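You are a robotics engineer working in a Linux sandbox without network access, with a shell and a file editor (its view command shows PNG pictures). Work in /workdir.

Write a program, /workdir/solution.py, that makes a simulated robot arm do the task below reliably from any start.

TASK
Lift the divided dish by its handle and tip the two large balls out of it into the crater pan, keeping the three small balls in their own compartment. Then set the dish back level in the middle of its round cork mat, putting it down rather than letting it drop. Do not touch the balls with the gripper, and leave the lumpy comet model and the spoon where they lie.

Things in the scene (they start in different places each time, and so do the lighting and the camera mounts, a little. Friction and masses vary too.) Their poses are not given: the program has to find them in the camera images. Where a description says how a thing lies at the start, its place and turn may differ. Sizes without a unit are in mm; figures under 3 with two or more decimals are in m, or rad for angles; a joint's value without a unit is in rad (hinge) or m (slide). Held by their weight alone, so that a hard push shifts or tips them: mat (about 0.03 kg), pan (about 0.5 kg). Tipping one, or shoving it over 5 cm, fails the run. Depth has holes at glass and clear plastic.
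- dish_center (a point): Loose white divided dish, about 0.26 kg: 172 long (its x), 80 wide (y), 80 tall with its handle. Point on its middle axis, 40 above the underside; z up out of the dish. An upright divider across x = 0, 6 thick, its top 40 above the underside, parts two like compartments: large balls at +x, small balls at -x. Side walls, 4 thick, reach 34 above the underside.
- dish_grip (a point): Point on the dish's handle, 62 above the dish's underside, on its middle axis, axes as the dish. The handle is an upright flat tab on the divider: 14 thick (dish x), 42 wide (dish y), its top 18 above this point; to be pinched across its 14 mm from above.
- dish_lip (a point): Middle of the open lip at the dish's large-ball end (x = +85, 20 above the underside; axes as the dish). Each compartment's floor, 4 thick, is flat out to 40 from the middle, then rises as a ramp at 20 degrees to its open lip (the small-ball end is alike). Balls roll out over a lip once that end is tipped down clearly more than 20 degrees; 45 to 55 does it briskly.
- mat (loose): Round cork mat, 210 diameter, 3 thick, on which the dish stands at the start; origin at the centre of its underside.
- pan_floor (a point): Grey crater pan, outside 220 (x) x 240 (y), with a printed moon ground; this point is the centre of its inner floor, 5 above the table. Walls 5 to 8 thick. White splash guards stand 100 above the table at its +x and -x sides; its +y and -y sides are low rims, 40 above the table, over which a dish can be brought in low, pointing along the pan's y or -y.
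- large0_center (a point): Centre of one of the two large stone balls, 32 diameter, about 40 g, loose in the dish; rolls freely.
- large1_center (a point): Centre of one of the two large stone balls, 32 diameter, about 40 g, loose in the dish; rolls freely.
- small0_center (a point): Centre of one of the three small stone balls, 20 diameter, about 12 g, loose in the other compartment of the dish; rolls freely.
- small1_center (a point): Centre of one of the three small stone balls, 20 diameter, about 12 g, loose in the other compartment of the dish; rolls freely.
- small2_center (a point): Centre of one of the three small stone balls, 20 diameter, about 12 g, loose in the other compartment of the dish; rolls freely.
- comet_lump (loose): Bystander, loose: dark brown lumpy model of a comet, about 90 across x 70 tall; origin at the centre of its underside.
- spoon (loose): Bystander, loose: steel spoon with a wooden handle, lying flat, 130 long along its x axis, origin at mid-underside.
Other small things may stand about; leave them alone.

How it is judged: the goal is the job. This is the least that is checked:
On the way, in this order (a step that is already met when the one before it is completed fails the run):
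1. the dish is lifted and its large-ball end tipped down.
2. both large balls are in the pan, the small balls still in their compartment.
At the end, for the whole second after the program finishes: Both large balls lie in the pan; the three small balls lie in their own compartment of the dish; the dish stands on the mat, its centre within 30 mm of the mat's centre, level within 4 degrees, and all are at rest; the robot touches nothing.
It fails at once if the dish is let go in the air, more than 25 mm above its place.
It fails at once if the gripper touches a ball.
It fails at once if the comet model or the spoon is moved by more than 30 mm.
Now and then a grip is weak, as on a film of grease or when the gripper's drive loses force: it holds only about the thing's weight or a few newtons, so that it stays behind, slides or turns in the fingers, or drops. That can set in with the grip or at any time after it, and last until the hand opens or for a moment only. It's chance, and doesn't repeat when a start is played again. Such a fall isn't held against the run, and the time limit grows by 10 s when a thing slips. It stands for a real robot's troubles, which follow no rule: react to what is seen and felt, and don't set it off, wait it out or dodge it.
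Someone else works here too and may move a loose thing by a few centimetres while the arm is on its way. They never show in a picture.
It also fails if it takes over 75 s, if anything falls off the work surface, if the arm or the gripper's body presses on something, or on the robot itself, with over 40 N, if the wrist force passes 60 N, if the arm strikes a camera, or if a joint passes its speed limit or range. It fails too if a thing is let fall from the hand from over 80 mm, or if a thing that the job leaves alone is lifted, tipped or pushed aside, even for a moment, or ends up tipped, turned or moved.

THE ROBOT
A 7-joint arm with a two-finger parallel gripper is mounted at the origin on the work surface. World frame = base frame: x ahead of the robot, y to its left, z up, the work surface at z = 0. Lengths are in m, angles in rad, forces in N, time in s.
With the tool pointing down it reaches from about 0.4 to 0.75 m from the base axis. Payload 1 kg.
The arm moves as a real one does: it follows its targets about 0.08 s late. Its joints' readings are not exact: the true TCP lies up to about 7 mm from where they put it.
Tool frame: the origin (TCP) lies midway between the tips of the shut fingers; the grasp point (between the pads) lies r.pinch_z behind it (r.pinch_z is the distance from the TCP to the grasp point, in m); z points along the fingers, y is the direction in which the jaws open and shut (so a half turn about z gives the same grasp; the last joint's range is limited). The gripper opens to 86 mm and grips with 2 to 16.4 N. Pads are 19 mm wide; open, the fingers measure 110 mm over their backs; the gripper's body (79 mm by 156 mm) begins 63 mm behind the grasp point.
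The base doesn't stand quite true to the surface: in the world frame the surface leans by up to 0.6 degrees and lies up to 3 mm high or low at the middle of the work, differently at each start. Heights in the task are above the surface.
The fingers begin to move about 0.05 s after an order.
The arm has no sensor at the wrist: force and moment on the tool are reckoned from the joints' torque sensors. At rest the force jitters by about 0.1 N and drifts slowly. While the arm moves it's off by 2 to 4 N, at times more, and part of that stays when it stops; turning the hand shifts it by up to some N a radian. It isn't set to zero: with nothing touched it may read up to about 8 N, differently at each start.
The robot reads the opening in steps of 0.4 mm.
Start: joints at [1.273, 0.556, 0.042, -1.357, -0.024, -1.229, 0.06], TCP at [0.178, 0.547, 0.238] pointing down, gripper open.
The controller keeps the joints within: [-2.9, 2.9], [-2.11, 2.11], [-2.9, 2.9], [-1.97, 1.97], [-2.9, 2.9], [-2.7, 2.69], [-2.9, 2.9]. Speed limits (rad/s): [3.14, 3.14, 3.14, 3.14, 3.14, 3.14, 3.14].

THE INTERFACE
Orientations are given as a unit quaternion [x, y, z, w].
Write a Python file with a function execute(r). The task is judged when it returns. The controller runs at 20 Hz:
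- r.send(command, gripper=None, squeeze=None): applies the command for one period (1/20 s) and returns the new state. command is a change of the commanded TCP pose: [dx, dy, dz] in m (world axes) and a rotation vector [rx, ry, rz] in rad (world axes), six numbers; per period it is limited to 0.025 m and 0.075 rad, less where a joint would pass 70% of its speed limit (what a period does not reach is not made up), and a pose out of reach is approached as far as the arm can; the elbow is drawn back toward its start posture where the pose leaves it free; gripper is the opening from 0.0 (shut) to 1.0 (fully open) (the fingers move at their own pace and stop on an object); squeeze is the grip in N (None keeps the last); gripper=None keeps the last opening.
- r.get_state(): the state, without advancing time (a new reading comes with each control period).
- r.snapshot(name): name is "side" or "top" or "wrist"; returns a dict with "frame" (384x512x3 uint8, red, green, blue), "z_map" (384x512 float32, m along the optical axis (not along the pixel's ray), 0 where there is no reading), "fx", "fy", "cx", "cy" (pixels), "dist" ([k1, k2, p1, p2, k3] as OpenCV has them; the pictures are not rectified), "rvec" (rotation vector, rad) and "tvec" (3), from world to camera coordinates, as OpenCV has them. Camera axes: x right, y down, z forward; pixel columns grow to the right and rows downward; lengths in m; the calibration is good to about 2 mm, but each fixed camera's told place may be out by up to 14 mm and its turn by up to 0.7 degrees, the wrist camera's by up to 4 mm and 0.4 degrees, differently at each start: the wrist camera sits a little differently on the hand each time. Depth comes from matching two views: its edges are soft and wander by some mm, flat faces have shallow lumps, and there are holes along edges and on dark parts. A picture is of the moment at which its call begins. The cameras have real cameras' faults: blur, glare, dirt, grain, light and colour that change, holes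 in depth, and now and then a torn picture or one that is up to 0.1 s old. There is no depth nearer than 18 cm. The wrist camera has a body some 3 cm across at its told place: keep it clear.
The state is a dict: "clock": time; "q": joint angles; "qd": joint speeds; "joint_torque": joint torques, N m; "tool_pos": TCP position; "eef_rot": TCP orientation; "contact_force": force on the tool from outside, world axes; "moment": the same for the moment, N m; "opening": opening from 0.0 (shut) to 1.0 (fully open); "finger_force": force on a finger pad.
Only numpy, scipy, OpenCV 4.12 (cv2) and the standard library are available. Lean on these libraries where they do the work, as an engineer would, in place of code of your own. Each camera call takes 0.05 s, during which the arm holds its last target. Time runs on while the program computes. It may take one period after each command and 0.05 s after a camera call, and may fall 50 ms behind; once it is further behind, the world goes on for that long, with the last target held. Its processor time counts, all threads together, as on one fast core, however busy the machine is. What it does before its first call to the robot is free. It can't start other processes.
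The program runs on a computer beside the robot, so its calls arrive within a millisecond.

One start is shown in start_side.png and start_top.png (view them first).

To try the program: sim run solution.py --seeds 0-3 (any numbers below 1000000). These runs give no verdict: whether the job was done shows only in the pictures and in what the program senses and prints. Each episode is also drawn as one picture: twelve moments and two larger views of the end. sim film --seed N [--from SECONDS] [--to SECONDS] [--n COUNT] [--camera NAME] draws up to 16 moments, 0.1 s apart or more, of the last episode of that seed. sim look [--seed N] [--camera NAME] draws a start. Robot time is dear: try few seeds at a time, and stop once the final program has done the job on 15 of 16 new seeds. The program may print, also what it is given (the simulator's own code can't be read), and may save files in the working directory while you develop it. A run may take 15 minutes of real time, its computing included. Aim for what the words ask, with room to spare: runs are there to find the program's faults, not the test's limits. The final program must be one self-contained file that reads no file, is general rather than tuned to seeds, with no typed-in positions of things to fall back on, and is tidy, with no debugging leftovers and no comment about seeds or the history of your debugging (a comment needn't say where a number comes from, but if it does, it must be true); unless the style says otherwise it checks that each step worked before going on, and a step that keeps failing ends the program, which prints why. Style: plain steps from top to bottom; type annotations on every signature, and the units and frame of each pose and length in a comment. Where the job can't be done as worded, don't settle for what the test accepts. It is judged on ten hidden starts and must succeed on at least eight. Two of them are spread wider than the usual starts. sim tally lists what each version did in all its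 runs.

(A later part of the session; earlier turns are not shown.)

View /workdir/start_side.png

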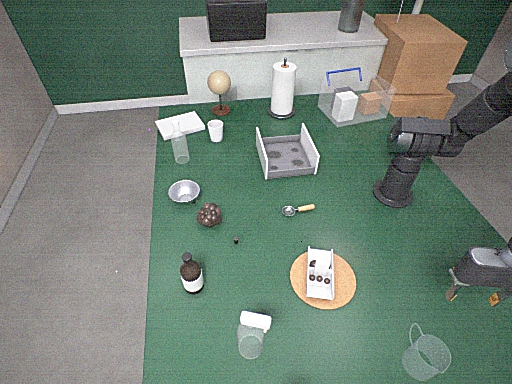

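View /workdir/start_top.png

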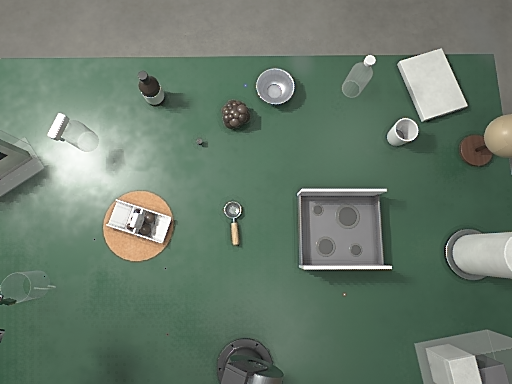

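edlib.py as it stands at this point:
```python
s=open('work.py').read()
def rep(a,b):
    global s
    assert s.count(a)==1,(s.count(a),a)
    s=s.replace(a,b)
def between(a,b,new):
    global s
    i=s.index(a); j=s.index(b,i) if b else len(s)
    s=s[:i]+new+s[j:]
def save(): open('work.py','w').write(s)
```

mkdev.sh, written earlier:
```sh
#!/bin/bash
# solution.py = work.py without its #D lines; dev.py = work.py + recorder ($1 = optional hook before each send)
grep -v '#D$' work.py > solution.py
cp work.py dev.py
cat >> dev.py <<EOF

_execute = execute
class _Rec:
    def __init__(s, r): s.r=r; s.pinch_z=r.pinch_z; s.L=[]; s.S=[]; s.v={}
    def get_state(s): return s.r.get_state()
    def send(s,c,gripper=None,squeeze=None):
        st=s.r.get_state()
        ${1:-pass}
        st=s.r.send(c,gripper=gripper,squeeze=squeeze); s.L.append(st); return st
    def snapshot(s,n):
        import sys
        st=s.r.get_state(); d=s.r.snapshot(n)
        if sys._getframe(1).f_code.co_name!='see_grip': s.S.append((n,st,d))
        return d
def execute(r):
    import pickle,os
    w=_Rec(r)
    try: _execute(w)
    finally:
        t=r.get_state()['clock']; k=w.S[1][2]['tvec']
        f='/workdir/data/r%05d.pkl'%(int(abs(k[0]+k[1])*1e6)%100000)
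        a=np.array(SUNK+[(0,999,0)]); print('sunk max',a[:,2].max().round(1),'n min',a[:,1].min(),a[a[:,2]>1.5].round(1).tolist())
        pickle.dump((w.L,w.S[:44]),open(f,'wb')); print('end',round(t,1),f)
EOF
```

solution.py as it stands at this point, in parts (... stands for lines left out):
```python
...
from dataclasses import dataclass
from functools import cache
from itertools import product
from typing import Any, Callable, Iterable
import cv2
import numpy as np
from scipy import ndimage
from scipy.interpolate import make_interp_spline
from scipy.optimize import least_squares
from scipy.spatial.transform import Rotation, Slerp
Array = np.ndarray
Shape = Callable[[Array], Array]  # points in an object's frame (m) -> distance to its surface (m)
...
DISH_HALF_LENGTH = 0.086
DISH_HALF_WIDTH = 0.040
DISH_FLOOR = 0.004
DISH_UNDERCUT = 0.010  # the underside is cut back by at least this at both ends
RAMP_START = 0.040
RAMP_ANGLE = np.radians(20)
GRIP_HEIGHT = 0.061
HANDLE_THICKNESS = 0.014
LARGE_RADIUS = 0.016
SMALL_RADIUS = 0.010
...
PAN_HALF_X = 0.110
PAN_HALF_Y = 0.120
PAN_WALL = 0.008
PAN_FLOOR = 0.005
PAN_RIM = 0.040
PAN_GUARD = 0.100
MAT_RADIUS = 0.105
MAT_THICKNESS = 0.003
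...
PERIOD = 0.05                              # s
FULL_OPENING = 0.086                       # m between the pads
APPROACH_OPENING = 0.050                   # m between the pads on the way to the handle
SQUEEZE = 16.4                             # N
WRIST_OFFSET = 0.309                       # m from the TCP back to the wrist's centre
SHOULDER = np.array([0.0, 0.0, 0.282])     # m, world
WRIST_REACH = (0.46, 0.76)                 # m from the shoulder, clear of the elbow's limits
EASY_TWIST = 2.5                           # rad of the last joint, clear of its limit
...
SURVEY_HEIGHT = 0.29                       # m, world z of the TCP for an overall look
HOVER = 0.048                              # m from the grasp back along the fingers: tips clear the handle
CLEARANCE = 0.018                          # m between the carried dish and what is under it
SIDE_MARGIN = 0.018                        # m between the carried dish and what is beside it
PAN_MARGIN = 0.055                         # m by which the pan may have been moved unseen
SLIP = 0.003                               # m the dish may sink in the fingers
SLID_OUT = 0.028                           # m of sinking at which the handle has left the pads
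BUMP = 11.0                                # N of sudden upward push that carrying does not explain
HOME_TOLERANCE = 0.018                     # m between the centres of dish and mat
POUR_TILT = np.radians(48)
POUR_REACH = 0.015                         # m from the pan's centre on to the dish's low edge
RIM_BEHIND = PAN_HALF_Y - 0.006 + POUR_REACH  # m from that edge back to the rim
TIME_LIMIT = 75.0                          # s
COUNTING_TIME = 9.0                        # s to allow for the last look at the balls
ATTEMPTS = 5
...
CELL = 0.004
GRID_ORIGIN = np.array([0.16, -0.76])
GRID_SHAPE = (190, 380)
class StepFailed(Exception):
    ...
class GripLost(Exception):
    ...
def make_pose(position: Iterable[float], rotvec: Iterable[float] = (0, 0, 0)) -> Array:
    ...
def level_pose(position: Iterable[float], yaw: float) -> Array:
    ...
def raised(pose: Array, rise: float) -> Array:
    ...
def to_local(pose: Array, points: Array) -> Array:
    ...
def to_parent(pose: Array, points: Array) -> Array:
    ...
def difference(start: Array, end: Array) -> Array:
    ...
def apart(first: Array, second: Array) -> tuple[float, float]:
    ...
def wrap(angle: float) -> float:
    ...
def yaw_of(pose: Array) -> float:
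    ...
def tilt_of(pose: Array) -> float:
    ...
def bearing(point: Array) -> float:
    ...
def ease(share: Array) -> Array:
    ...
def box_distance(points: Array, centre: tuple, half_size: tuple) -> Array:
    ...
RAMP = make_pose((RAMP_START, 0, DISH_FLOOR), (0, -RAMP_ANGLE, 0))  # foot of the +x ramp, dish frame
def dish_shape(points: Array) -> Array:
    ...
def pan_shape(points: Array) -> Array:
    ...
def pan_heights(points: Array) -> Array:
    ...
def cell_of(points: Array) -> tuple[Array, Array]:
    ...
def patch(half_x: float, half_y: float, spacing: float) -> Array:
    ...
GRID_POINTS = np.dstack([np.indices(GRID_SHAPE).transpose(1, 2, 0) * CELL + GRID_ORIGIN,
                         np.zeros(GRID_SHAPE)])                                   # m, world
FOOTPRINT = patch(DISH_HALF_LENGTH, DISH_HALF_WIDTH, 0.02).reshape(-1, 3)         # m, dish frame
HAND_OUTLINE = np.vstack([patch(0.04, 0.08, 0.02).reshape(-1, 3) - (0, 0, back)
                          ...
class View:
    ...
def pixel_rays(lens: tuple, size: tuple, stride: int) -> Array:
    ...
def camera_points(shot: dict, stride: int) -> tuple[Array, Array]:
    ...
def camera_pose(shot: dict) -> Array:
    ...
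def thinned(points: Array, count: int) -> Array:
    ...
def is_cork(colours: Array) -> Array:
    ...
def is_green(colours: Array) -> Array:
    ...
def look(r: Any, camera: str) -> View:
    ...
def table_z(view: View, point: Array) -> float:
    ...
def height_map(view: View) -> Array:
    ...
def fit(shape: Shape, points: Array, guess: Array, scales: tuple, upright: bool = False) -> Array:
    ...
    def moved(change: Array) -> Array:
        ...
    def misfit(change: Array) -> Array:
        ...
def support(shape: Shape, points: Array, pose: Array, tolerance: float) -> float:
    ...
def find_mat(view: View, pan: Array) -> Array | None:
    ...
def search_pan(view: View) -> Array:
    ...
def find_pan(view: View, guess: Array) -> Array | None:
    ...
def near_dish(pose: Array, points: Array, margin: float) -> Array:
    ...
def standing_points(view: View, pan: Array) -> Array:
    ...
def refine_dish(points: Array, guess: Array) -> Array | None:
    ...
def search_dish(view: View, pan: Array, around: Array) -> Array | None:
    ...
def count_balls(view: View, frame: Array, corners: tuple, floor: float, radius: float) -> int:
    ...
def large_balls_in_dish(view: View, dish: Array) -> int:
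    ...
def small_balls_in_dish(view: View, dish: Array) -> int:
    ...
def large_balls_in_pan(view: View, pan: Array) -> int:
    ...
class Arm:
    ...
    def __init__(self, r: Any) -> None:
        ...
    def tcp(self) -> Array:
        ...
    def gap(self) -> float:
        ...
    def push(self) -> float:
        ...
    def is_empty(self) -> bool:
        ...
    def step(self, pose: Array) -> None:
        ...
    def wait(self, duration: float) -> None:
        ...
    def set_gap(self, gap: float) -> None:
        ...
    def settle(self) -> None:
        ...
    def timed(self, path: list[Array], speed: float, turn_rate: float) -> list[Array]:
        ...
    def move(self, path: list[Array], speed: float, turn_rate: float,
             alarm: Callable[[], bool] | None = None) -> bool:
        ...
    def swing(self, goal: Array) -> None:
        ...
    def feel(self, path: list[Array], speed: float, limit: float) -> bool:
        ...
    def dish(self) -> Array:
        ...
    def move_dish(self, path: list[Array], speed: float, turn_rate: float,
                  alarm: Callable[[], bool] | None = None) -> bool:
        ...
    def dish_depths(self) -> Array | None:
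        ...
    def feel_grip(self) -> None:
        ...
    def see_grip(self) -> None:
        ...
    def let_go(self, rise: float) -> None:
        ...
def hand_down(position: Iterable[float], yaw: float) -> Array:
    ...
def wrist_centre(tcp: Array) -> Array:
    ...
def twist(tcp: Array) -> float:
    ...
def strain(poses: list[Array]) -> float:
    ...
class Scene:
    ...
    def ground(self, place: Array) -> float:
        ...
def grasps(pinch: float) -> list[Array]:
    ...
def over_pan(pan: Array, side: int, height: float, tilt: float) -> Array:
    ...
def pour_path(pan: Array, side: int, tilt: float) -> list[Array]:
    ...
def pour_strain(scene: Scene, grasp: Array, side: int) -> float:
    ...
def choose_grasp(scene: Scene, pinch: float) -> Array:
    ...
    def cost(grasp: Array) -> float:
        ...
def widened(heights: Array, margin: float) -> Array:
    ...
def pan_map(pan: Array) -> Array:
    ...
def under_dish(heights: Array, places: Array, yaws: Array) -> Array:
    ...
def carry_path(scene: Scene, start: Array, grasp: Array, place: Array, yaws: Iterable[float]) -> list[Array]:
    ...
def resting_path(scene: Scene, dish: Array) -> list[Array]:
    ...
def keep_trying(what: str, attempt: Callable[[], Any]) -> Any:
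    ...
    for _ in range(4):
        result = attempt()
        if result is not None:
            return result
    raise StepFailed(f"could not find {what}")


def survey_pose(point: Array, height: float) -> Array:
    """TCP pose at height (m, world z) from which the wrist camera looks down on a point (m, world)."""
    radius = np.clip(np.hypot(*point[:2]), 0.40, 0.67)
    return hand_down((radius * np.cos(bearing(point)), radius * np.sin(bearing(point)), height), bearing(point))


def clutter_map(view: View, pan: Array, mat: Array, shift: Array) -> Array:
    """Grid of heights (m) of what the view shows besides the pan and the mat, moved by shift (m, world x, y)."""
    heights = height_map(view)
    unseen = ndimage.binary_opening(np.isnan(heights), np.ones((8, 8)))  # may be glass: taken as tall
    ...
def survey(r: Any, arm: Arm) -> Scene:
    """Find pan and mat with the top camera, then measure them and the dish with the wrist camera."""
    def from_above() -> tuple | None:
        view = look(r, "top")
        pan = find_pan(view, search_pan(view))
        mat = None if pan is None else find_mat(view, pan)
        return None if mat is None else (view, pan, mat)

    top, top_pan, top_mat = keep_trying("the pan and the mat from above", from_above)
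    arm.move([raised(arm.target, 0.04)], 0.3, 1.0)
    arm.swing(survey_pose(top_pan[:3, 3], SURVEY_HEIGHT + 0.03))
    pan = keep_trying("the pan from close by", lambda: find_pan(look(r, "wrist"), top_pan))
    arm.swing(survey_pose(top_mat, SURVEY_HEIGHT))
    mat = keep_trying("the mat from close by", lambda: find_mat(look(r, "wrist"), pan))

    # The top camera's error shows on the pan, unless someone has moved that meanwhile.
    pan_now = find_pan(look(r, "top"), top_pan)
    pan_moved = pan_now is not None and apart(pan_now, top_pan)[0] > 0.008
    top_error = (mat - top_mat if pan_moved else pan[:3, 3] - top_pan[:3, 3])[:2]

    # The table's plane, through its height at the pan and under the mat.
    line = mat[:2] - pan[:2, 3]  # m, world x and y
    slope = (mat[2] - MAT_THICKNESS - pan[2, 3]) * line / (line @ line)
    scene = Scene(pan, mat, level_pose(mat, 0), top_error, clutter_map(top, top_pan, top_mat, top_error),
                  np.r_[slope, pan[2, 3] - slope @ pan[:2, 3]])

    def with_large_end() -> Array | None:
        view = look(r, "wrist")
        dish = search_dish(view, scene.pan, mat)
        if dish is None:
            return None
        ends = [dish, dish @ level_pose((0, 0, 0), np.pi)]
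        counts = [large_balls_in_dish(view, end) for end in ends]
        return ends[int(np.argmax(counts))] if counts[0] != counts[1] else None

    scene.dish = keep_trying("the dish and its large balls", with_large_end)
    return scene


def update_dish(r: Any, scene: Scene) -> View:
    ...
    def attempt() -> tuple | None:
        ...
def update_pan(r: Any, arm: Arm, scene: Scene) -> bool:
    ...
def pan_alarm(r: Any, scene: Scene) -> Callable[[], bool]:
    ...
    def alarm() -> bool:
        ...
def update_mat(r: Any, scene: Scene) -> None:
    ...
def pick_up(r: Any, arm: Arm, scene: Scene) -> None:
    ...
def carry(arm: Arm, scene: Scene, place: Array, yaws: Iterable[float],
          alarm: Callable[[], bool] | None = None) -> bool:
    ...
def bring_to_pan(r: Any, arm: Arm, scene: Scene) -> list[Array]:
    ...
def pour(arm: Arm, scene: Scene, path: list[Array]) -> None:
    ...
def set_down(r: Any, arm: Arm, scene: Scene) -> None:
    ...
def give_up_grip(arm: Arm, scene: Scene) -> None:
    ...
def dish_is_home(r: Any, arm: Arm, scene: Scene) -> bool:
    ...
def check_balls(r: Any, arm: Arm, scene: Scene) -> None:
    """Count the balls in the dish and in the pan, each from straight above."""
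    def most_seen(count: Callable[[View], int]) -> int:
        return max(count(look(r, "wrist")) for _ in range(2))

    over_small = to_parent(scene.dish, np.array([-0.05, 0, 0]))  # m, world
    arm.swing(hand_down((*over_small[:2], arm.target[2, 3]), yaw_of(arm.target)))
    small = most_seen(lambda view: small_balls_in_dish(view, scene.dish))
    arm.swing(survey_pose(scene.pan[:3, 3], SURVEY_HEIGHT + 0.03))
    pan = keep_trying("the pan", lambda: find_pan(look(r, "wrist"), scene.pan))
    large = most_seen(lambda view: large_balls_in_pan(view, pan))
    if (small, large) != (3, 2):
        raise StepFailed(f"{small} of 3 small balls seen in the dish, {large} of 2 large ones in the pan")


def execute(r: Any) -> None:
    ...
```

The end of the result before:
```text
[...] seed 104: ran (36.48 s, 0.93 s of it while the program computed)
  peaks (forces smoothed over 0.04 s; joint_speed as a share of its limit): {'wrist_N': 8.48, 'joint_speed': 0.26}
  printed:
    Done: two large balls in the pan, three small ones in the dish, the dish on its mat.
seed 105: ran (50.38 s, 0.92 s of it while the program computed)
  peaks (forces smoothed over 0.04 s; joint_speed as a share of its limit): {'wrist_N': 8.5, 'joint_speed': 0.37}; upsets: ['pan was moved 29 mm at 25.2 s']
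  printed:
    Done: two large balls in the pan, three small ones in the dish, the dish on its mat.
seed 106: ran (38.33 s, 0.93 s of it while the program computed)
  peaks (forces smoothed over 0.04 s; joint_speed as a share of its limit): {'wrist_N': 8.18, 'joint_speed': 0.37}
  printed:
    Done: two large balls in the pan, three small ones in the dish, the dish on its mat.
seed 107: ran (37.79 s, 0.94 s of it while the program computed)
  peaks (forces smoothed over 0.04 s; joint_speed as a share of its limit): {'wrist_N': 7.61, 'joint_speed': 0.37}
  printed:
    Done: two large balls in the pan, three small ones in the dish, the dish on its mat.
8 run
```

```bash
cd /workdir; ls -t pics | head -9; grep -oE "def \w+" solution.py | sort | uniq -d; wc solution.py; cp $(ls -t pics/film_*_100.png | head -1) m.png; sed -n 340,620p solution.py
```

View /workdir/m.png

```text
film_46_107.png
film_46_106.png
film_46_105.png
film_46_104.png
film_46_103.png
film_46_102.png
film_46_101.png
film_46_100.png
film_38_16.png
 1048  6430 50622 solution.py
    return np.r_[centre, table_z(view, centre) + np.median(view.heights[on_mat])]


def search_pan(view: View) -> Array:
    """Rough pose of the pan, from matching its outline against the whole height map."""
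    heights = np.nan_to_num(height_map(view))
    heights = cv2.GaussianBlur(np.clip(heights, 0, PAN_GUARD).astype(np.float32), (0, 0), 1.5)
    window = patch(0.16, 0.16, CELL)
    best_score, best = -np.inf, np.eye(4)
    for yaw in np.radians(np.arange(-90, 90, 5)):
        local = to_local(level_pose((0, 0, 0), yaw), window)
        outline = cv2.GaussianBlur(pan_heights(local).astype(np.float32), (0, 0), 1.5)
        inside = (np.abs(local[..., 0]) < PAN_HALF_X + 0.015) & (np.abs(local[..., 1]) < PAN_HALF_Y + 0.015)
        kernel = ((outline - outline[inside].mean()) * inside).astype(np.float32)
        score = cv2.filter2D(heights, -1, kernel, borderType=cv2.BORDER_CONSTANT)
        if score.max() > best_score:
            centre = GRID_POINTS[np.unravel_index(score.argmax(), GRID_SHAPE)]
            best_score, best = score.max(), level_pose((*centre[:2], table_z(view, centre)), yaw)
    return best


def find_pan(view: View, guess: Array) -> Array | None:
    """Pose of the pan, if it is within a few centimetres of the pose guess."""
    pose = level_pose((*guess[:2, 3], table_z(view, guess[:3, 3])), yaw_of(guess))
    points = view.points[(view.heights > 0.02) & (view.heights < PAN_GUARD + 0.015)]
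    for margin, scales in ((0.06, (0.02, 0.008)), (0.012, (0.004,))):
        near = (np.abs(to_local(pose, points)[:, :2]) < (PAN_HALF_X + margin, PAN_HALF_Y + margin)).all(axis=1)
        walls = thinned(points[near], 700)
        if len(walls) < 200:
            return None
        pose = fit(pan_shape, walls, pose, scales, upright=True)
    return pose if support(pan_shape, walls, pose, 0.008) > 0.6 else None


def near_dish(pose: Array, points: Array, margin: float) -> Array:
    """Which points (m, parent frame) lie over the dish's underside, give or take margin (m)."""
    local = to_local(pose, points)
    return ((np.abs(local[:, 0]) < DISH_HALF_LENGTH + margin) & (np.abs(local[:, 1]) < DISH_HALF_WIDTH + margin)
            & (local[:, 2] > 0.002 - margin / 3) & (local[:, 2] < 0.08 + margin))


def standing_points(view: View, pan: Array) -> Array:
    """Points (m, world) of whatever stands on the table, the mat or the pan."""
    lowest = np.where(is_cork(view.colours), 0.009, 0.0055)
    points = view.points[(view.heights > lowest) & (view.heights < 0.15)]
    return points[pan_shape(to_local(pan, points)) > 0.005]


def refine_dish(points: Array, guess: Array) -> Array | None:
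    """Pose of the dish, if it lies among the points (m, world) close to the pose guess."""
    close = thinned(points[near_dish(guess, points, 0.008)], 1200)
    if len(close) < 300:
        return None
    pose = fit(dish_shape, close, guess, (0.003, 0.0015))
    return pose if support(dish_shape, close, pose, 0.003) > 0.6 else None


def search_dish(view: View, pan: Array, around: Array) -> Array | None:
    """Pose of the dish somewhere near the point around (m, world); its two ends are not told apart."""
    points = standing_points(view, pan)
    points = thinned(points[np.linalg.norm(points[:, :2] - around[:2], axis=1) < 0.18], 6000)
    if len(points) < 300:
        return None
    filled = np.zeros(GRID_SHAPE, np.float32)
    filled[cell_of(points)] = 1
    window = patch(0.1, 0.1, CELL).reshape(-1, 3)
    starts = []
    for yaw in np.radians(np.arange(0, 180, 10)):
        outline = near_dish(level_pose((0, 0, -0.01), yaw), window, 0.0).astype(np.float32)
        score = cv2.filter2D(filled, -1, outline.reshape(int(np.sqrt(len(window))), -1))
        centre = GRID_POINTS[np.unravel_index(score.argmax(), GRID_SHAPE)]
        starts.append((score.max(), level_pose((*centre[:2], table_z(view, centre) + MAT_THICKNESS), yaw)))
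    poses = []
    for _, start in sorted(starts, key=lambda scored: -scored[0])[:3]:
        close = np.abs(to_local(start, points)[:, :2]) < (DISH_HALF_LENGTH + 0.01, DISH_HALF_WIDTH + 0.01)
        poses.append(fit(dish_shape, thinned(points[close.all(axis=1)], 400), start, (0.01, 0.003)))
    return refine_dish(points, max(poses, key=lambda pose: support(dish_shape, points, pose, 0.003)))


def count_balls(view: View, frame: Array, corners: tuple, floor: float, radius: float) -> int:
    """Number of balls of this radius (m) on the floor z = floor (m) between two (x, y) corners (m) of frame."""
    local = to_local(frame, view.points)
    inside = ((local[:, :2] > corners[0]) & (local[:, :2] < corners[1])).all(axis=1)
    tops = local[inside & (np.abs(local[:, 2] - floor - 2 * radius + 0.001) < 0.004), :2]
    count = 0
    while len(tops):
        neighbours = np.linalg.norm(tops[:, None] - tops, axis=2) < 0.6 * radius
        centre = tops[neighbours.sum(axis=1).argmax()]
        on_ball = np.linalg.norm(tops - centre, axis=1) < 1.1 * radius
        if cv2.contourArea(cv2.convexHull(tops[on_ball].astype(np.float32) * 1000)) < 0.5 * (1000 * radius) ** 2:
            break
        count, tops = count + 1, tops[~on_ball]
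    return count


def large_balls_in_dish(view: View, dish: Array) -> int:
    """Number of large balls in the +x compartment of the dish."""
    return count_balls(view, dish, ((0.012, -0.028), (0.060, 0.028)), DISH_FLOOR, LARGE_RADIUS)


def small_balls_in_dish(view: View, dish: Array) -> int:
    """Number of small balls in the -x compartment of the dish."""
    return count_balls(view, dish, ((-0.055, -0.031), (-0.008, 0.031)), DISH_FLOOR, SMALL_RADIUS)


def large_balls_in_pan(view: View, pan: Array) -> int:
    """Number of large balls on the floor of the pan."""
    return count_balls(view, pan, ((-0.094, -0.106), (0.094, 0.106)), PAN_FLOOR, LARGE_RADIUS)


# ---------------------------------------------------------------- the arm

class Arm:
    """Moves the TCP along paths and, while the dish is held, watches the grip."""

    def __init__(self, r: Any) -> None:
        self.r = r
        self.target = self.tcp()                  # commanded TCP pose
        self.mount = np.linalg.inv(self.target) @ camera_pose(r.snapshot("wrist"))  # wrist camera, tool frame
        self.grasp = np.eye(4)                    # TCP pose in the dish frame while the dish is held
        self.held_depths: Array | None = None     # m: wrist depth image of the held dish, 0 off the dish
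        self.sunk = 0.0                           # m the dish was last seen to have slid down the fingers

    def tcp(self) -> Array:
        """Measured TCP pose."""
        state = self.r.get_state()
        return make_pose(state["tool_pos"], Rotation.from_quat(state["eef_rot"]).as_rotvec())

    def gap(self) -> float:
        """Distance (m) between the pads."""
        return self.r.get_state()["opening"] * FULL_OPENING

    def push(self) -> float:
        """Upward force on the tool (N, world z), with the reading's drifting offset."""
        return float(self.r.get_state()["contact_force"][2])

    def is_empty(self) -> bool:
        """Whether the pads have shut on nothing."""
        return self.gap() < HANDLE_THICKNESS - 0.004

    def step(self, pose: Array) -> None:
        """Command a TCP pose for one period."""
        self.r.send(difference(self.target, pose))
        self.target = pose

    def wait(self, duration: float) -> None:
        """Hold still for duration (s)."""
        for _ in range(round(duration / PERIOD)):
            self.step(self.target)

    def set_gap(self, gap: float) -> None:
        """Order the pads to gap (m)."""
        self.r.send(np.zeros(6), gripper=gap / FULL_OPENING, squeeze=SQUEEZE)

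    def settle(self) -> None:
        """Let the arm come to rest; where it fell short of its target, go on from where it is."""
        self.wait(0.25)
        distance, angle = apart(self.target, self.tcp())
        if distance > 0.006 or angle > 0.03:
            self.wait(0.2)
            self.target = self.tcp()

    def timed(self, path: list[Array], speed: float, turn_rate: float) -> list[Array]:
        """One TCP pose per period from the target through path, peaking at speed (m/s) and turn_rate (rad/s)."""
        poses = np.array([self.target, *path])
        turns = Rotation.from_matrix(poses[:, :3, :3])
        spans = np.hypot(np.linalg.norm(np.diff(poses[:, :3, 3], axis=0), axis=1) / speed,
                         (turns[1:] * turns[:-1].inv()).magnitude() / turn_rate)
        knots = np.r_[0, np.cumsum(spans + 1e-6)]
        count = int(np.ceil(max(knots[-1] * np.pi / 2, np.sqrt(knots[-1])) / PERIOD)) + 1
        times = np.minimum(ease(np.arange(1, count + 1) / count) * knots[-1], knots[-1])
        positions = make_interp_spline(knots, poses[:, :3, 3], k=1)(times)
        return [make_pose(*pair) for pair in zip(positions, Slerp(knots, turns)(times).as_rotvec())]

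    def move(self, path: list[Array], speed: float, turn_rate: float,
             alarm: Callable[[], bool] | None = None) -> bool:
        """Follow TCP poses at up to speed (m/s) and turn_rate (rad/s); False if alarm cut the move short."""
        pushes = [self.push()]
        for tick, pose in enumerate(self.timed(path, speed, turn_rate)):
            self.step(pose)
            pushes.append(self.push())
            if self.held_depths is not None:
                if pushes[-1] - min(pushes[-6:]) > BUMP:
                    self.step(raised(self.tcp(), 0.003))
                    self.see_grip()
                    raise GripLost("the dish has bumped on something")
                self.feel_grip()
                if tick % 5 == 4:
                    self.see_grip()
            if alarm is not None and tick % 5 == 2 and alarm():
                return False
        return True

    def swing(self, goal: Array) -> None:
        """Move the empty hand to the TCP pose goal on an arc about the base, within the last joint's range."""
        start = self.target
        ends = [(np.hypot(*pose[:2, 3]), bearing(pose[:3, 3]), pose[2, 3],
                 wrap(yaw_of(pose) - bearing(pose[:3, 3]))) for pose in (start, goal)]
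        leans = [Rotation.from_matrix(hand_down((0, 0, 0), yaw_of(pose))[:3, :3].T @ pose[:3, :3]).as_rotvec()
                 for pose in (start, goal)]
        path = [hand_down((radius * np.cos(angle), radius * np.sin(angle), z), angle + turn)
                @ make_pose((0, 0, 0), lean)
                for (radius, angle, z, turn), lean in zip(np.linspace(*ends, 20), np.linspace(*leans, 20))]
        self.move(path, 0.42, 1.35)
        self.settle()

    def feel(self, path: list[Array], speed: float, limit: float) -> bool:
        """Follow TCP poses at up to speed (m/s); True if a push of limit (N) or empty fingers stopped it."""
        free = self.push()
        for pose in self.timed(path, speed, 0.7) + path[-1:] * 3:
            self.step(pose)
            if self.push() - free > limit or self.is_empty():
                self.step(self.tcp())
                return True
        return False

    def dish(self) -> Array:
        """Commanded pose of the held dish."""
        return self.target @ np.linalg.inv(self.grasp)

    def move_dish(self, path: list[Array], speed: float, turn_rate: float,
                  alarm: Callable[[], bool] | None = None) -> bool:
        """As move, but through poses of the held dish."""
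        return self.move([dish @ self.grasp for dish in path], speed, turn_rate, alarm)

    def dish_depths(self) -> Array | None:
        """Wrist depth image (m) cut down to the dish, provided the dish is where the grasp expects it."""
        shot = self.r.snapshot("wrist")
        points = to_parent(self.grasp @ self.mount, camera_points(shot, 4)[0])  # m, dish frame
        close = near_dish(np.eye(4), points, 0.006)
        if close.sum() < 150:
            return None
        pose = fit(dish_shape, thinned(points[close], 400), np.eye(4), (0.003,))
        on_dish = close & (np.abs(dish_shape(to_local(pose, points))) < 0.003)
        distance, angle = apart(pose, np.eye(4))
        if on_dish.sum() < 0.6 * close.sum() or distance > 0.014 or angle > 0.12:
            return None
        depths = shot["z_map"][::4, ::4].copy()
        depths[depths > 0] *= on_dish
        return depths

    def feel_grip(self) -> None:
        """Raise GripLost unless the pads still press firmly on the handle."""
        if self.is_empty():
            raise GripLost("the fingers are empty")
        if self.r.get_state()["finger_force"] < SQUEEZE / 2:
            raise GripLost("the fingers have lost their force")

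    def see_grip(self) -> None:
        """Raise GripLost if two pictures running show that the dish has sunk or turned in the fingers."""
        for _ in range(2):
            depths = self.r.snapshot("wrist")["z_map"][::4, ::4]
            changes = (depths - self.held_depths)[(depths > 0) & (self.held_depths > 0)]
            self.sunk = float(np.percentile(changes, 70)) if len(changes) > 50 else 0.0
            if self.sunk < SLIP:
                return
        raise GripLost("the dish has slipped in the fingers")

    def let_go(self, rise: float) -> None:
        """Open the fingers, draw them back clear of the handle and go up by rise (m)."""
        self.held_depths, self.sunk = None, 0.0
        for _ in range(ATTEMPTS):
            self.set_gap(APPROACH_OPENING)
            self.wait(0.4)
            if self.gap() > 2 * HANDLE_THICKNESS:
                break
        else:
            raise StepFailed("the fingers do not open")
        clear = self.target @ make_pose((0, 0, -HOVER))
        self.move([clear, raised(clear, rise)], 0.25, 1.0)


def hand_down(position: Iterable[float], yaw: float) -> Array:
    """TCP pose at position (m, world), fingers down, tool x heading along yaw (rad)."""
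    return level_pose(position, yaw) @ make_pose((0, 0, 0), (np.pi, 0, 0))


def wrist_centre(tcp: Array) -> Array:
    """Centre of the wrist (m, world) for a TCP pose."""
    return tcp[:3, 3] - WRIST_OFFSET * tcp[:3, 2]
```

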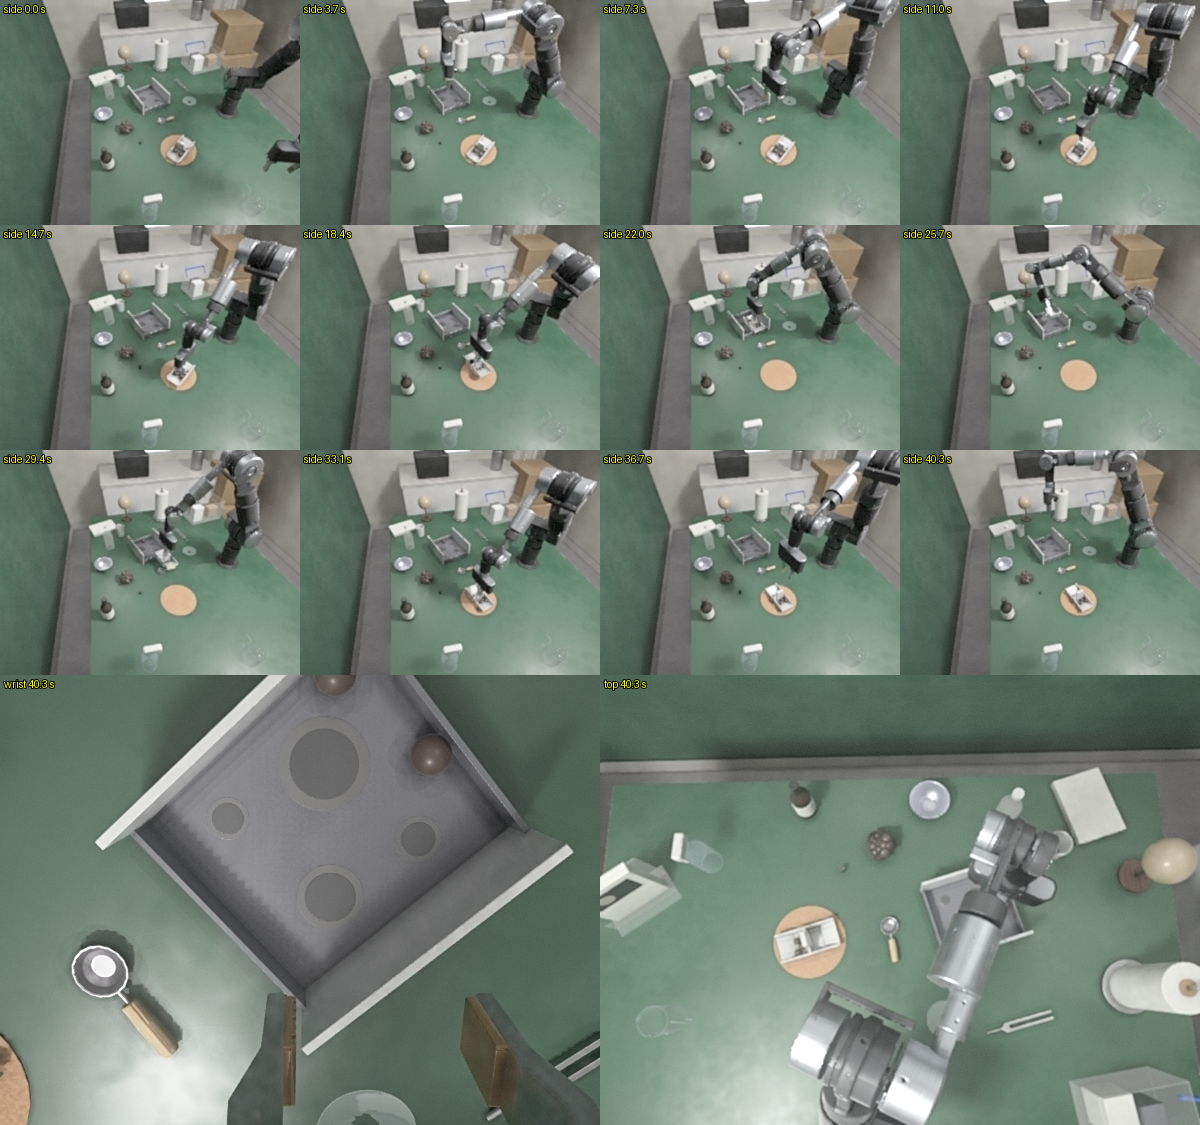

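```bash
cd /workdir; cat > ed.py <<'E'
from edlib import *
rep('''def survey_pose(point: Array, height: float) -> Array:
    """TCP pose at height (m, world z) from which the wrist camera looks down on a point (m, world)."""
    radius = np.clip(np.hypot(*point[:2]), 0.40, 0.67)
    return hand_down((radius * np.cos(bearing(point)), radius * np.sin(bearing(point)), height), bearing(point))
''','''def survey_pose(point: Array, height: float, yaw: float) -> Array:
    """TCP pose at height (m, world z) and yaw (rad) that shows the wrist camera a point (m, world)."""
    radius = np.clip(np.hypot(*point[:2]), 0.40, 0.69)  # m from the base axis
    return hand_down((radius * np.cos(bearing(point)), radius * np.sin(bearing(point)), height), yaw)


def pan_survey_pose(pan: Array) -> Array:
    """TCP pose from which the wrist camera sees the whole floor of the pan."""
    return survey_pose(to_parent(pan, np.array([0.01, 0, 0])), SURVEY_HEIGHT + 0.03, yaw_of(pan))
''')
rep("survey_pose(top_pan[:3, 3], SURVEY_HEIGHT + 0.03)","pan_survey_pose(top_pan)")
rep("survey_pose(scene.pan[:3, 3], SURVEY_HEIGHT + 0.03)","pan_survey_pose(scene.pan)")
rep("survey_pose(top_mat, SURVEY_HEIGHT)","survey_pose(top_mat, SURVEY_HEIGHT, bearing(top_mat))")
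save()
E
python3 ed.py; ./mkdev.sh; sim film --seed 100 --from 23.6 --to 25.1 --n 16 --camera side; python3 -c "
import cv2,glob,os,numpy as np
I=cv2.imread(max(glob.glob('pics/part_*_100.png'),key=os.path.getmtime));h,w=I.shape[0]//4,I.shape[1]//4
T=[cv2.resize(I[r*h:(r+1)*h,c*w:(c+1)*w][65:125,110:190],None,fx=4,fy=4,interpolation=cv2.INTER_CUBIC) for r in range(4) for c in range(4)]
cv2.imwrite('m.png',np.vstack([np.hstack(T[i:i+4]) for i in range(0,16,4)]))"; sim film --seed 100 --from 23.6 --to 25.1 --n 16 --camera wrist; cp $(ls -t pics/part_*_100.png | head -1) m2.png
```

View /workdir/m.png

View /workdir/m2.png

```text
picture: /workdir/pics/part_5_100.png
picture: /workdir/pics/part_6_100.png
```

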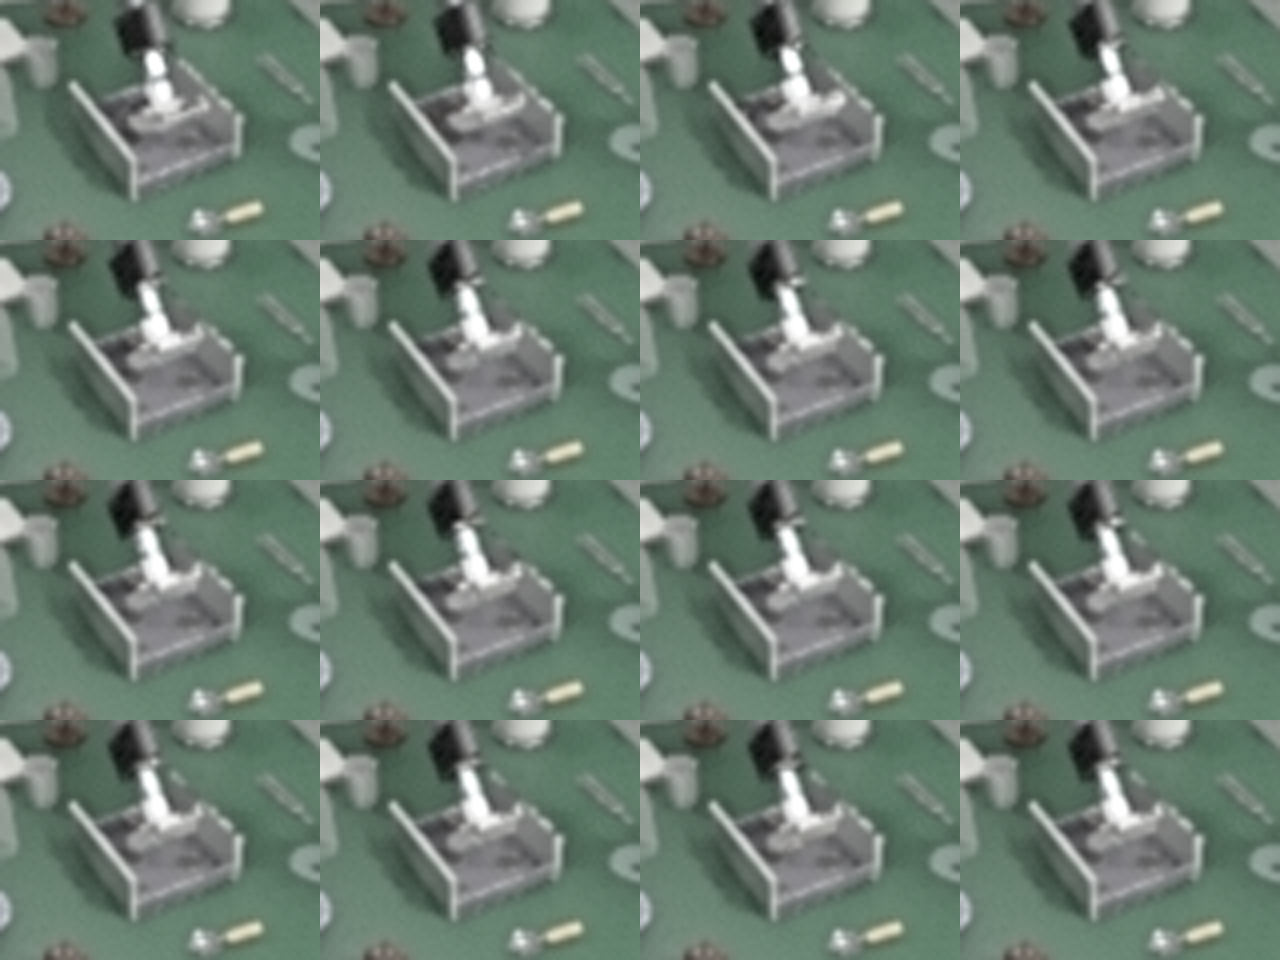

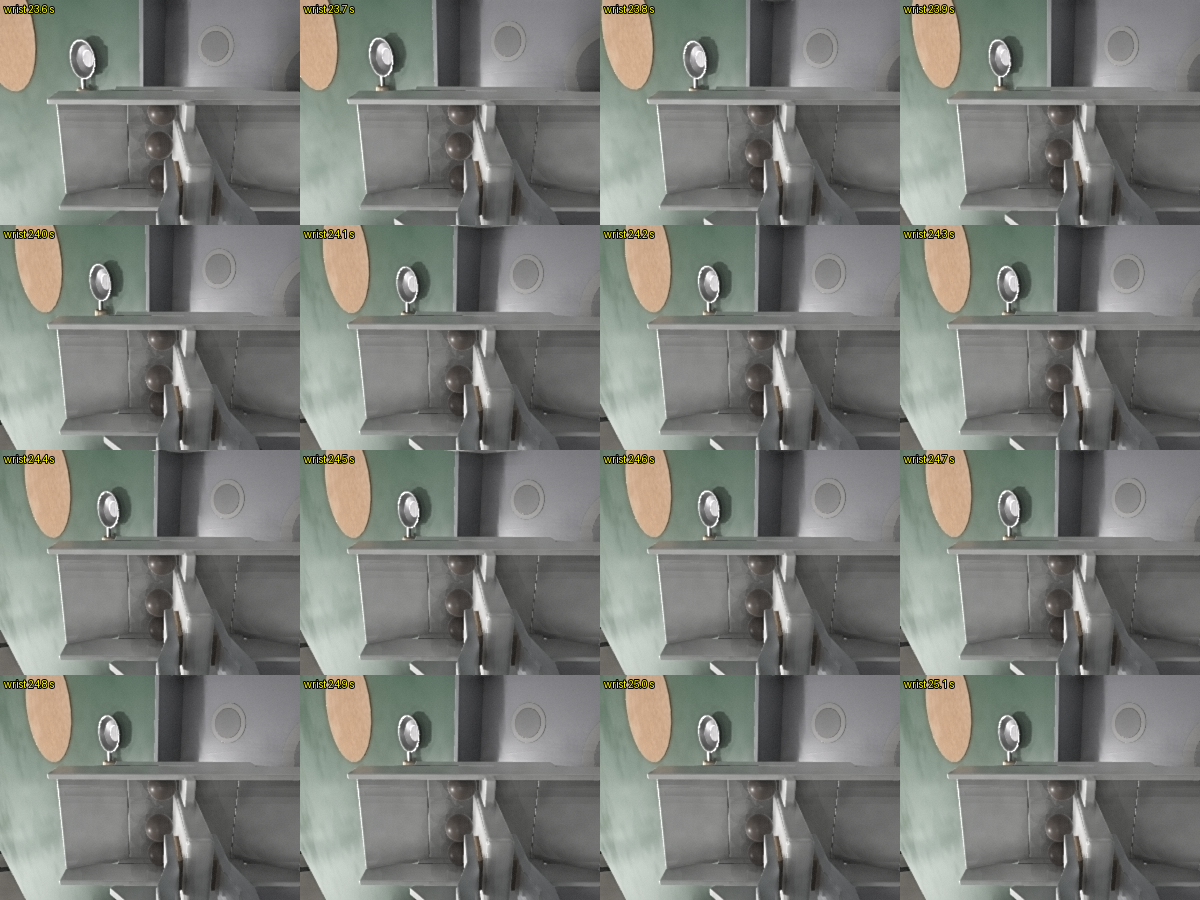

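```bash
cd /workdir; md5sum solution.py; sim run solution.py --seeds 200-207 > f1.txt; grep -vE "drawn|printed" f1.txt | sed 's/(forces smoothed.*limit)//'
```

```bash
cd /workdir; sim run solution.py --seeds 208-215 > f2.txt; grep -vE "drawn|printed" f2.txt | sed 's/(forces smoothed.*limit)//'; sim tally | tail -3
```

```text
9edba113293e4f03ee89565376d79dd3  solution.py
seed 200: ran (40.92 s, 0.92 s of it while the program computed)
  peaks : {'wrist_N': 7.07, 'joint_speed': 0.35}
    Done: two large balls in the pan, three small ones in the dish, the dish on its mat.
seed 201: ran (35.48 s, 0.93 s of it while the program computed)
  peaks : {'wrist_N': 7.68, 'joint_speed': 0.36}
    Done: two large balls in the pan, three small ones in the dish, the dish on its mat.
seed 202: ran (39.44 s, 0.94 s of it while the program computed)
  peaks : {'wrist_N': 7.19, 'joint_speed': 0.44}
    Done: two large balls in the pan, three small ones in the dish, the dish on its mat.
seed 203: ran (34.9 s, 1.0 s of it while the program computed)
  peaks : {'wrist_N': 8.13, 'joint_speed': 0.42}; upsets: ['pan was moved 23 mm at 14.6 s']
    Done: two large balls in the pan, three small ones in the dish, the dish on its mat.
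seed 204: ran (45.87 s, 0.92 s of it while the program computed)
  peaks : {'wrist_N': 8.9, 'joint_speed': 0.43}
    Done: two large balls in the pan, three small ones in the dish, the dish on its mat.
seed 205: ran (39.35 s, 0.95 s of it while the program computed)
  peaks : {'wrist_N': 7.05, 'joint_speed': 0.31}; upsets: ['pan was moved 21 mm at 18.5 s']
    Done: two large balls in the pan, three small ones in the dish, the dish on its mat.
seed 206: ran (38.15 s, 0.9 s of it while the program computed)
  peaks : {'wrist_N': 7.88, 'joint_speed': 0.38}; upsets: ['pan was moved 22 mm at 16.2 s']
    Done: two large balls in the pan, three small ones in the dish, the dish on its mat.
seed 207: ran (44.38 s, 0.93 s of it while the program computed)
  peaks : {'wrist_N': 8.21, 'joint_speed': 0.38}; upsets: ['pan was moved 16 mm at 19.7 s']
    Done: two large balls in the pan, three small ones in the dish, the dish on its mat.
8 run
```

```text
seed 208: ran (44.08 s, 0.98 s of it while the program computed)
  peaks : {'wrist_N': 8.66, 'joint_speed': 0.41}
    Done: two large balls in the pan, three small ones in the dish, the dish on its mat.
seed 209: ran (38.78 s, 0.93 s of it while the program computed)
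  peaks : {'wrist_N': 7.22, 'joint_speed': 0.3}
    Done: two large balls in the pan, three small ones in the dish, the dish on its mat.
seed 210: ran (46.43 s, 1.28 s of it while the program computed)
  peaks : {'wrist_N': 7.85, 'joint_speed': 0.36}; upsets: ['pan was moved 23 mm at 25.3 s']
    At 11.9 s the dish has slipped in the fingers; taking a new grip.
    Done: two large balls in the pan, three small ones in the dish, the dish on its mat.
seed 211: ran (36.16 s, 0.96 s of it while the program computed)
  peaks : {'wrist_N': 8.33, 'joint_speed': 0.34}; upsets: ['pan was moved 22 mm at 17.2 s']
    Done: two large balls in the pan, three small ones in the dish, the dish on its mat.
seed 212: ran (33.52 s, 0.97 s of it while the program computed)
  peaks : {'wrist_N': 7.63, 'joint_speed': 0.34}
    Done: two large balls in the pan, three small ones in the dish, the dish on its mat.
seed 213: ran (45.45 s, 1.3 s of it while the program computed)
  peaks : {'wrist_N': 7.79, 'joint_speed': 0.48}
    At 10.9 s the dish has slipped in the fingers; taking a new grip.
    Done: two large balls in the pan, three small ones in the dish, the dish on its mat.
seed 214: ran (41.18 s, 0.93 s of it while the program computed)
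  peaks : {'wrist_N': 8.47, 'joint_speed': 0.28}; upsets: ['pan was moved 24 mm at 17.6 s']
    Done: two large balls in the pan, three small ones in the dish, the dish on its mat.
seed 215: ran (35.37 s, 0.92 s of it while the program computed)
  peaks : {'wrist_N': 7.76, 'joint_speed': 0.26}; upsets: ['pan was moved 25 mm at 13.9 s']
    Done: two large balls in the pan, three small ones in the dish, the dish on its mat.
8 run
version 21, dev.py: 1 runs, on seeds 16; peak wrist force 7 N, highest fall 36 mm, largest shift of a thing to be left alone 0 mm
version 22, solution.py: 8 runs, on seeds 100-107; peak wrist force 9 N, highest fall 39 mm, largest shift of a thing to be left alone 0 mm
version 23, solution.py as it stands: 16 runs, on seeds 200-215; peak wrist force 9 N, highest fall 51 mm, largest shift of a thing to be left alone 0 mm
```

```bash
cd /workdir; python3 -c "
import cv2,glob,os,numpy as np
T=[cv2.resize(cv2.imread(max(glob.glob(f'pics/film_*_{s}.png'),key=os.path.getmtime))[675:],None,fx=.55,fy=.55,interpolation=cv2.INTER_AREA) for s in range(200,216)]
T+=[T[0]*0]*2
cv2.imwrite('m.png',np.vstack([np.hstack(T[i:i+3]) for i in range(0,18,3)]))"; sim tally; mkdir -p dev; mv dev.py ed.py edlib.py explore.py grab.py hook*.txt kin.py mkdev.sh off*.py reach.py u.py v.py work.py log1.txt f?.txt looks.txt m2.png dev/; rm -rf data __pycache__; md5sum solution.py
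```

View /workdir/m.png

```text
versions 1-11: 28 runs
version 12, dev.py: 1 runs, on seeds 18; peak wrist force 7 N, highest fall 1 mm, largest shift of a thing to be left alone 0 mm
version 13, dev.py: 1 runs, on seeds 20; peak wrist force 7 N, highest fall 32 mm, largest shift of a thing to be left alone 0 mm
version 14, dev.py: 1 runs, on seeds 18; peak wrist force 7 N, highest fall 22 mm, largest shift of a thing to be left alone 0 mm
version 15, dev.py: 1 runs, on seeds 20; peak wrist force 40 N, highest fall 37 mm, largest shift of a thing to be left alone 0 mm
version 16, dev.py: 1 runs, on seeds 19; peak wrist force 25 N, highest fall 31 mm, largest shift of a thing to be left alone 0 mm
version 17, dev.py: 1 runs, on seeds 22; peak wrist force 60 N, highest fall 51 mm, largest shift of a thing to be left alone 0 mm
version 18, dev.py: 1 runs, on seeds 22; peak wrist force 6 N, highest fall 52 mm, largest shift of a thing to be left alone 0 mm
version 19, dev.py: 1 runs, on seeds 20; peak wrist force 6 N, highest fall 37 mm, largest shift of a thing to be left alone 0 mm
version 20, dev.py: 1 runs, on seeds 21; peak wrist force 6 N, highest fall 27 mm, largest shift of a thing to be left alone 0 mm
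version 21, dev.py: 1 runs, on seeds 16; peak wrist force 7 N, highest fall 36 mm, largest shift of a thing to be left alone 0 mm
version 22, solution.py: 8 runs, on seeds 100-107; peak wrist force 9 N, highest fall 39 mm, largest shift of a thing to be left alone 0 mm
version 23, solution.py as it stands: 16 runs, on seeds 200-215; peak wrist force 9 N, highest fall 51 mm, largest shift of a thing to be left alone 0 mm
9edba113293e4f03ee89565376d79dd3  solution.py
```

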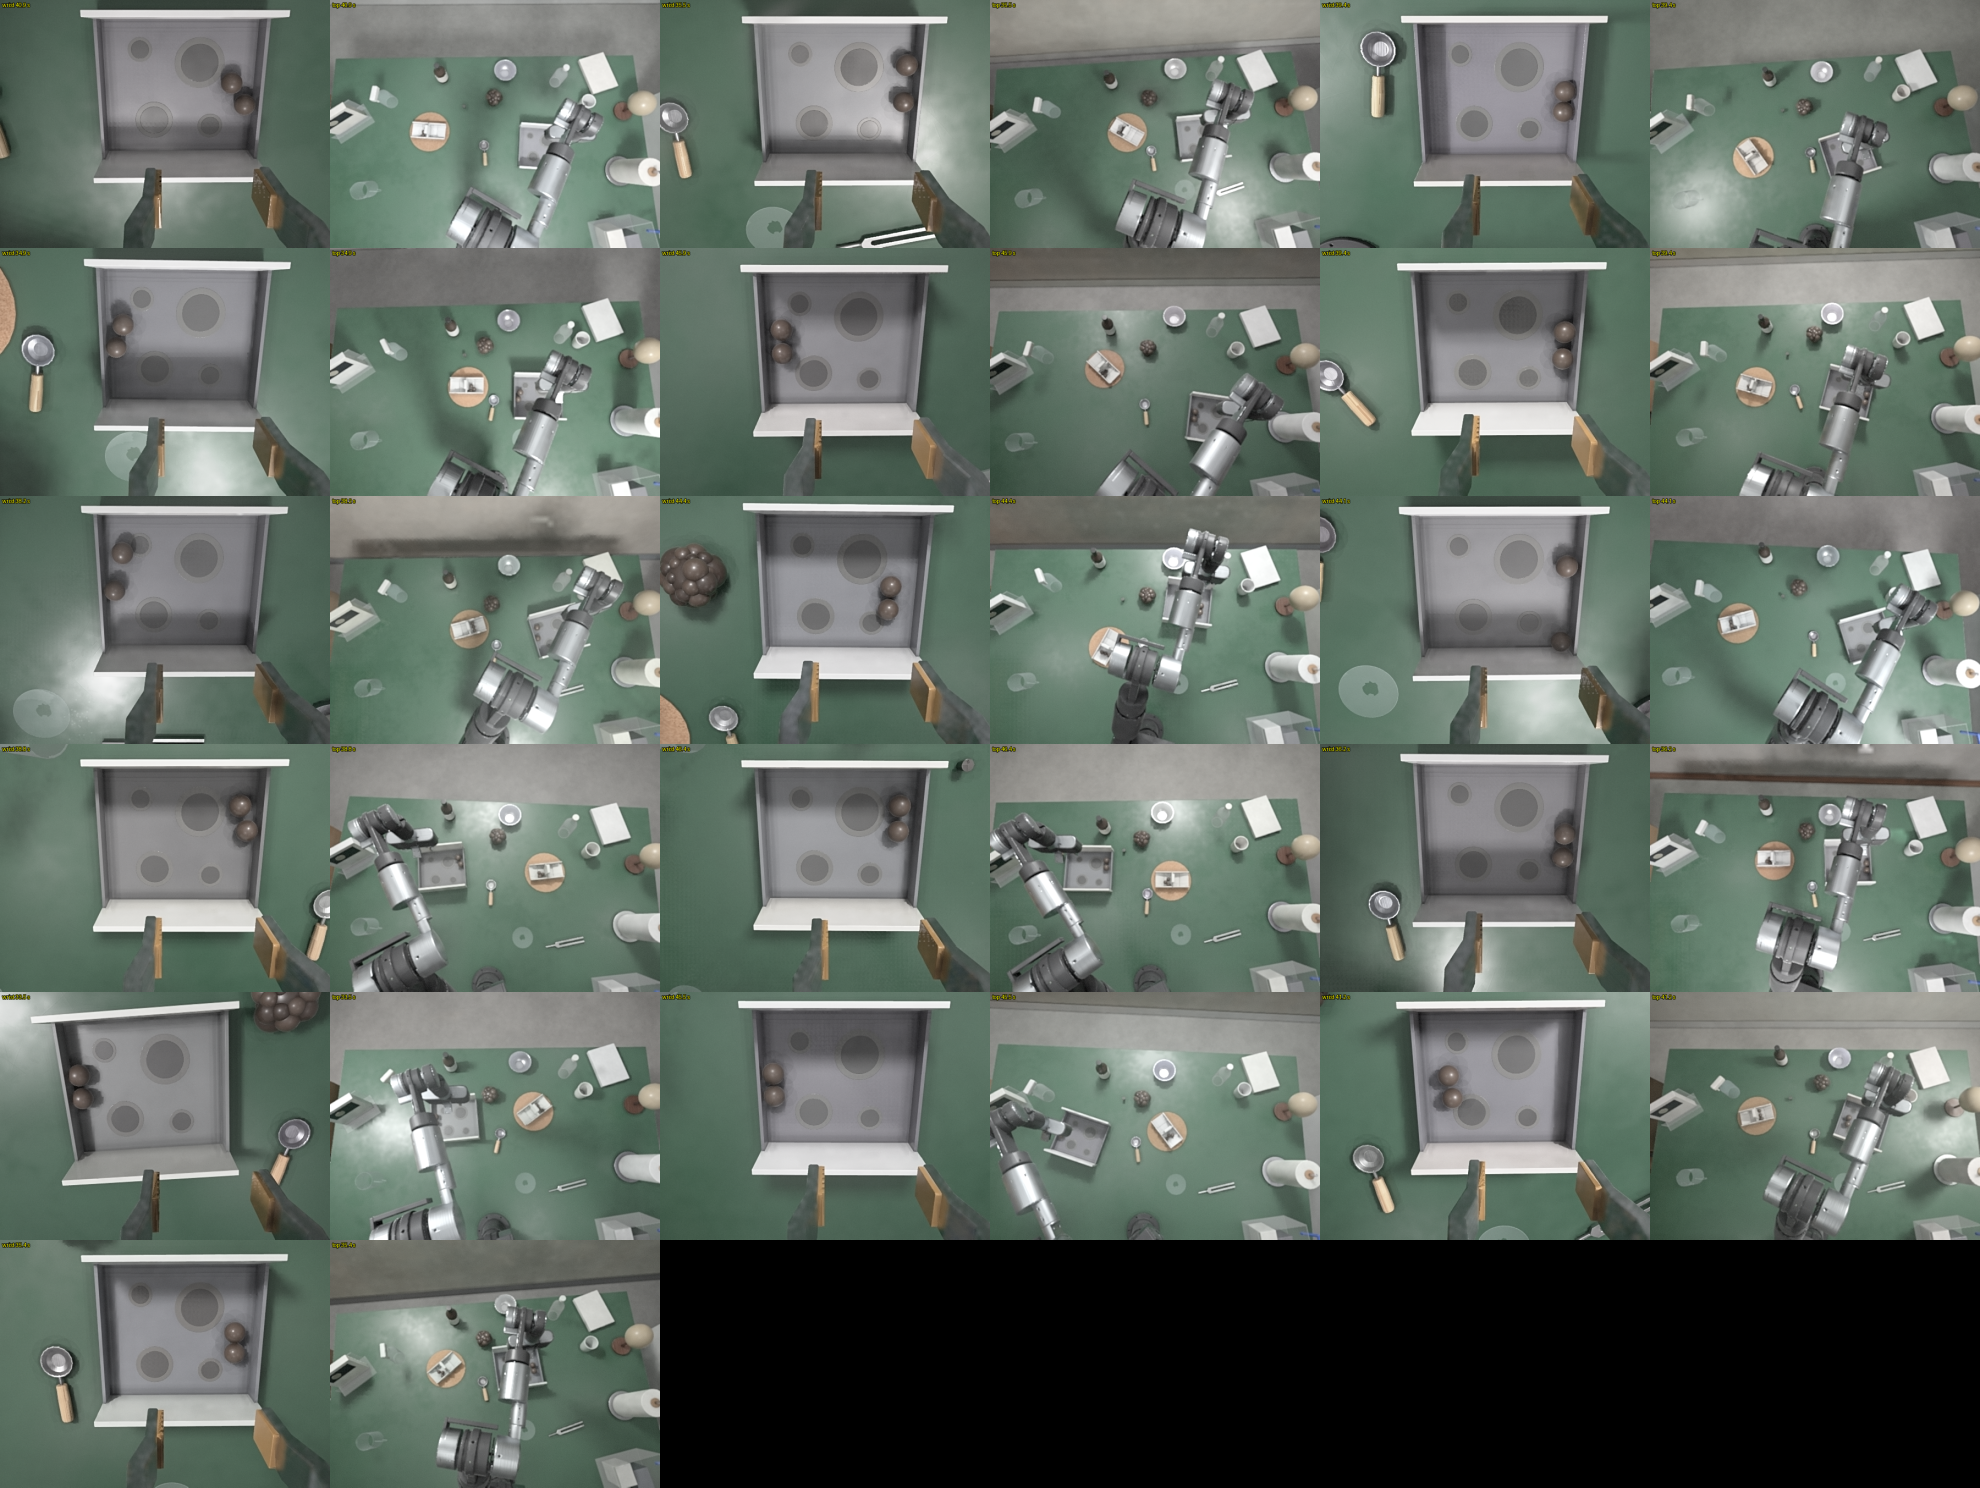

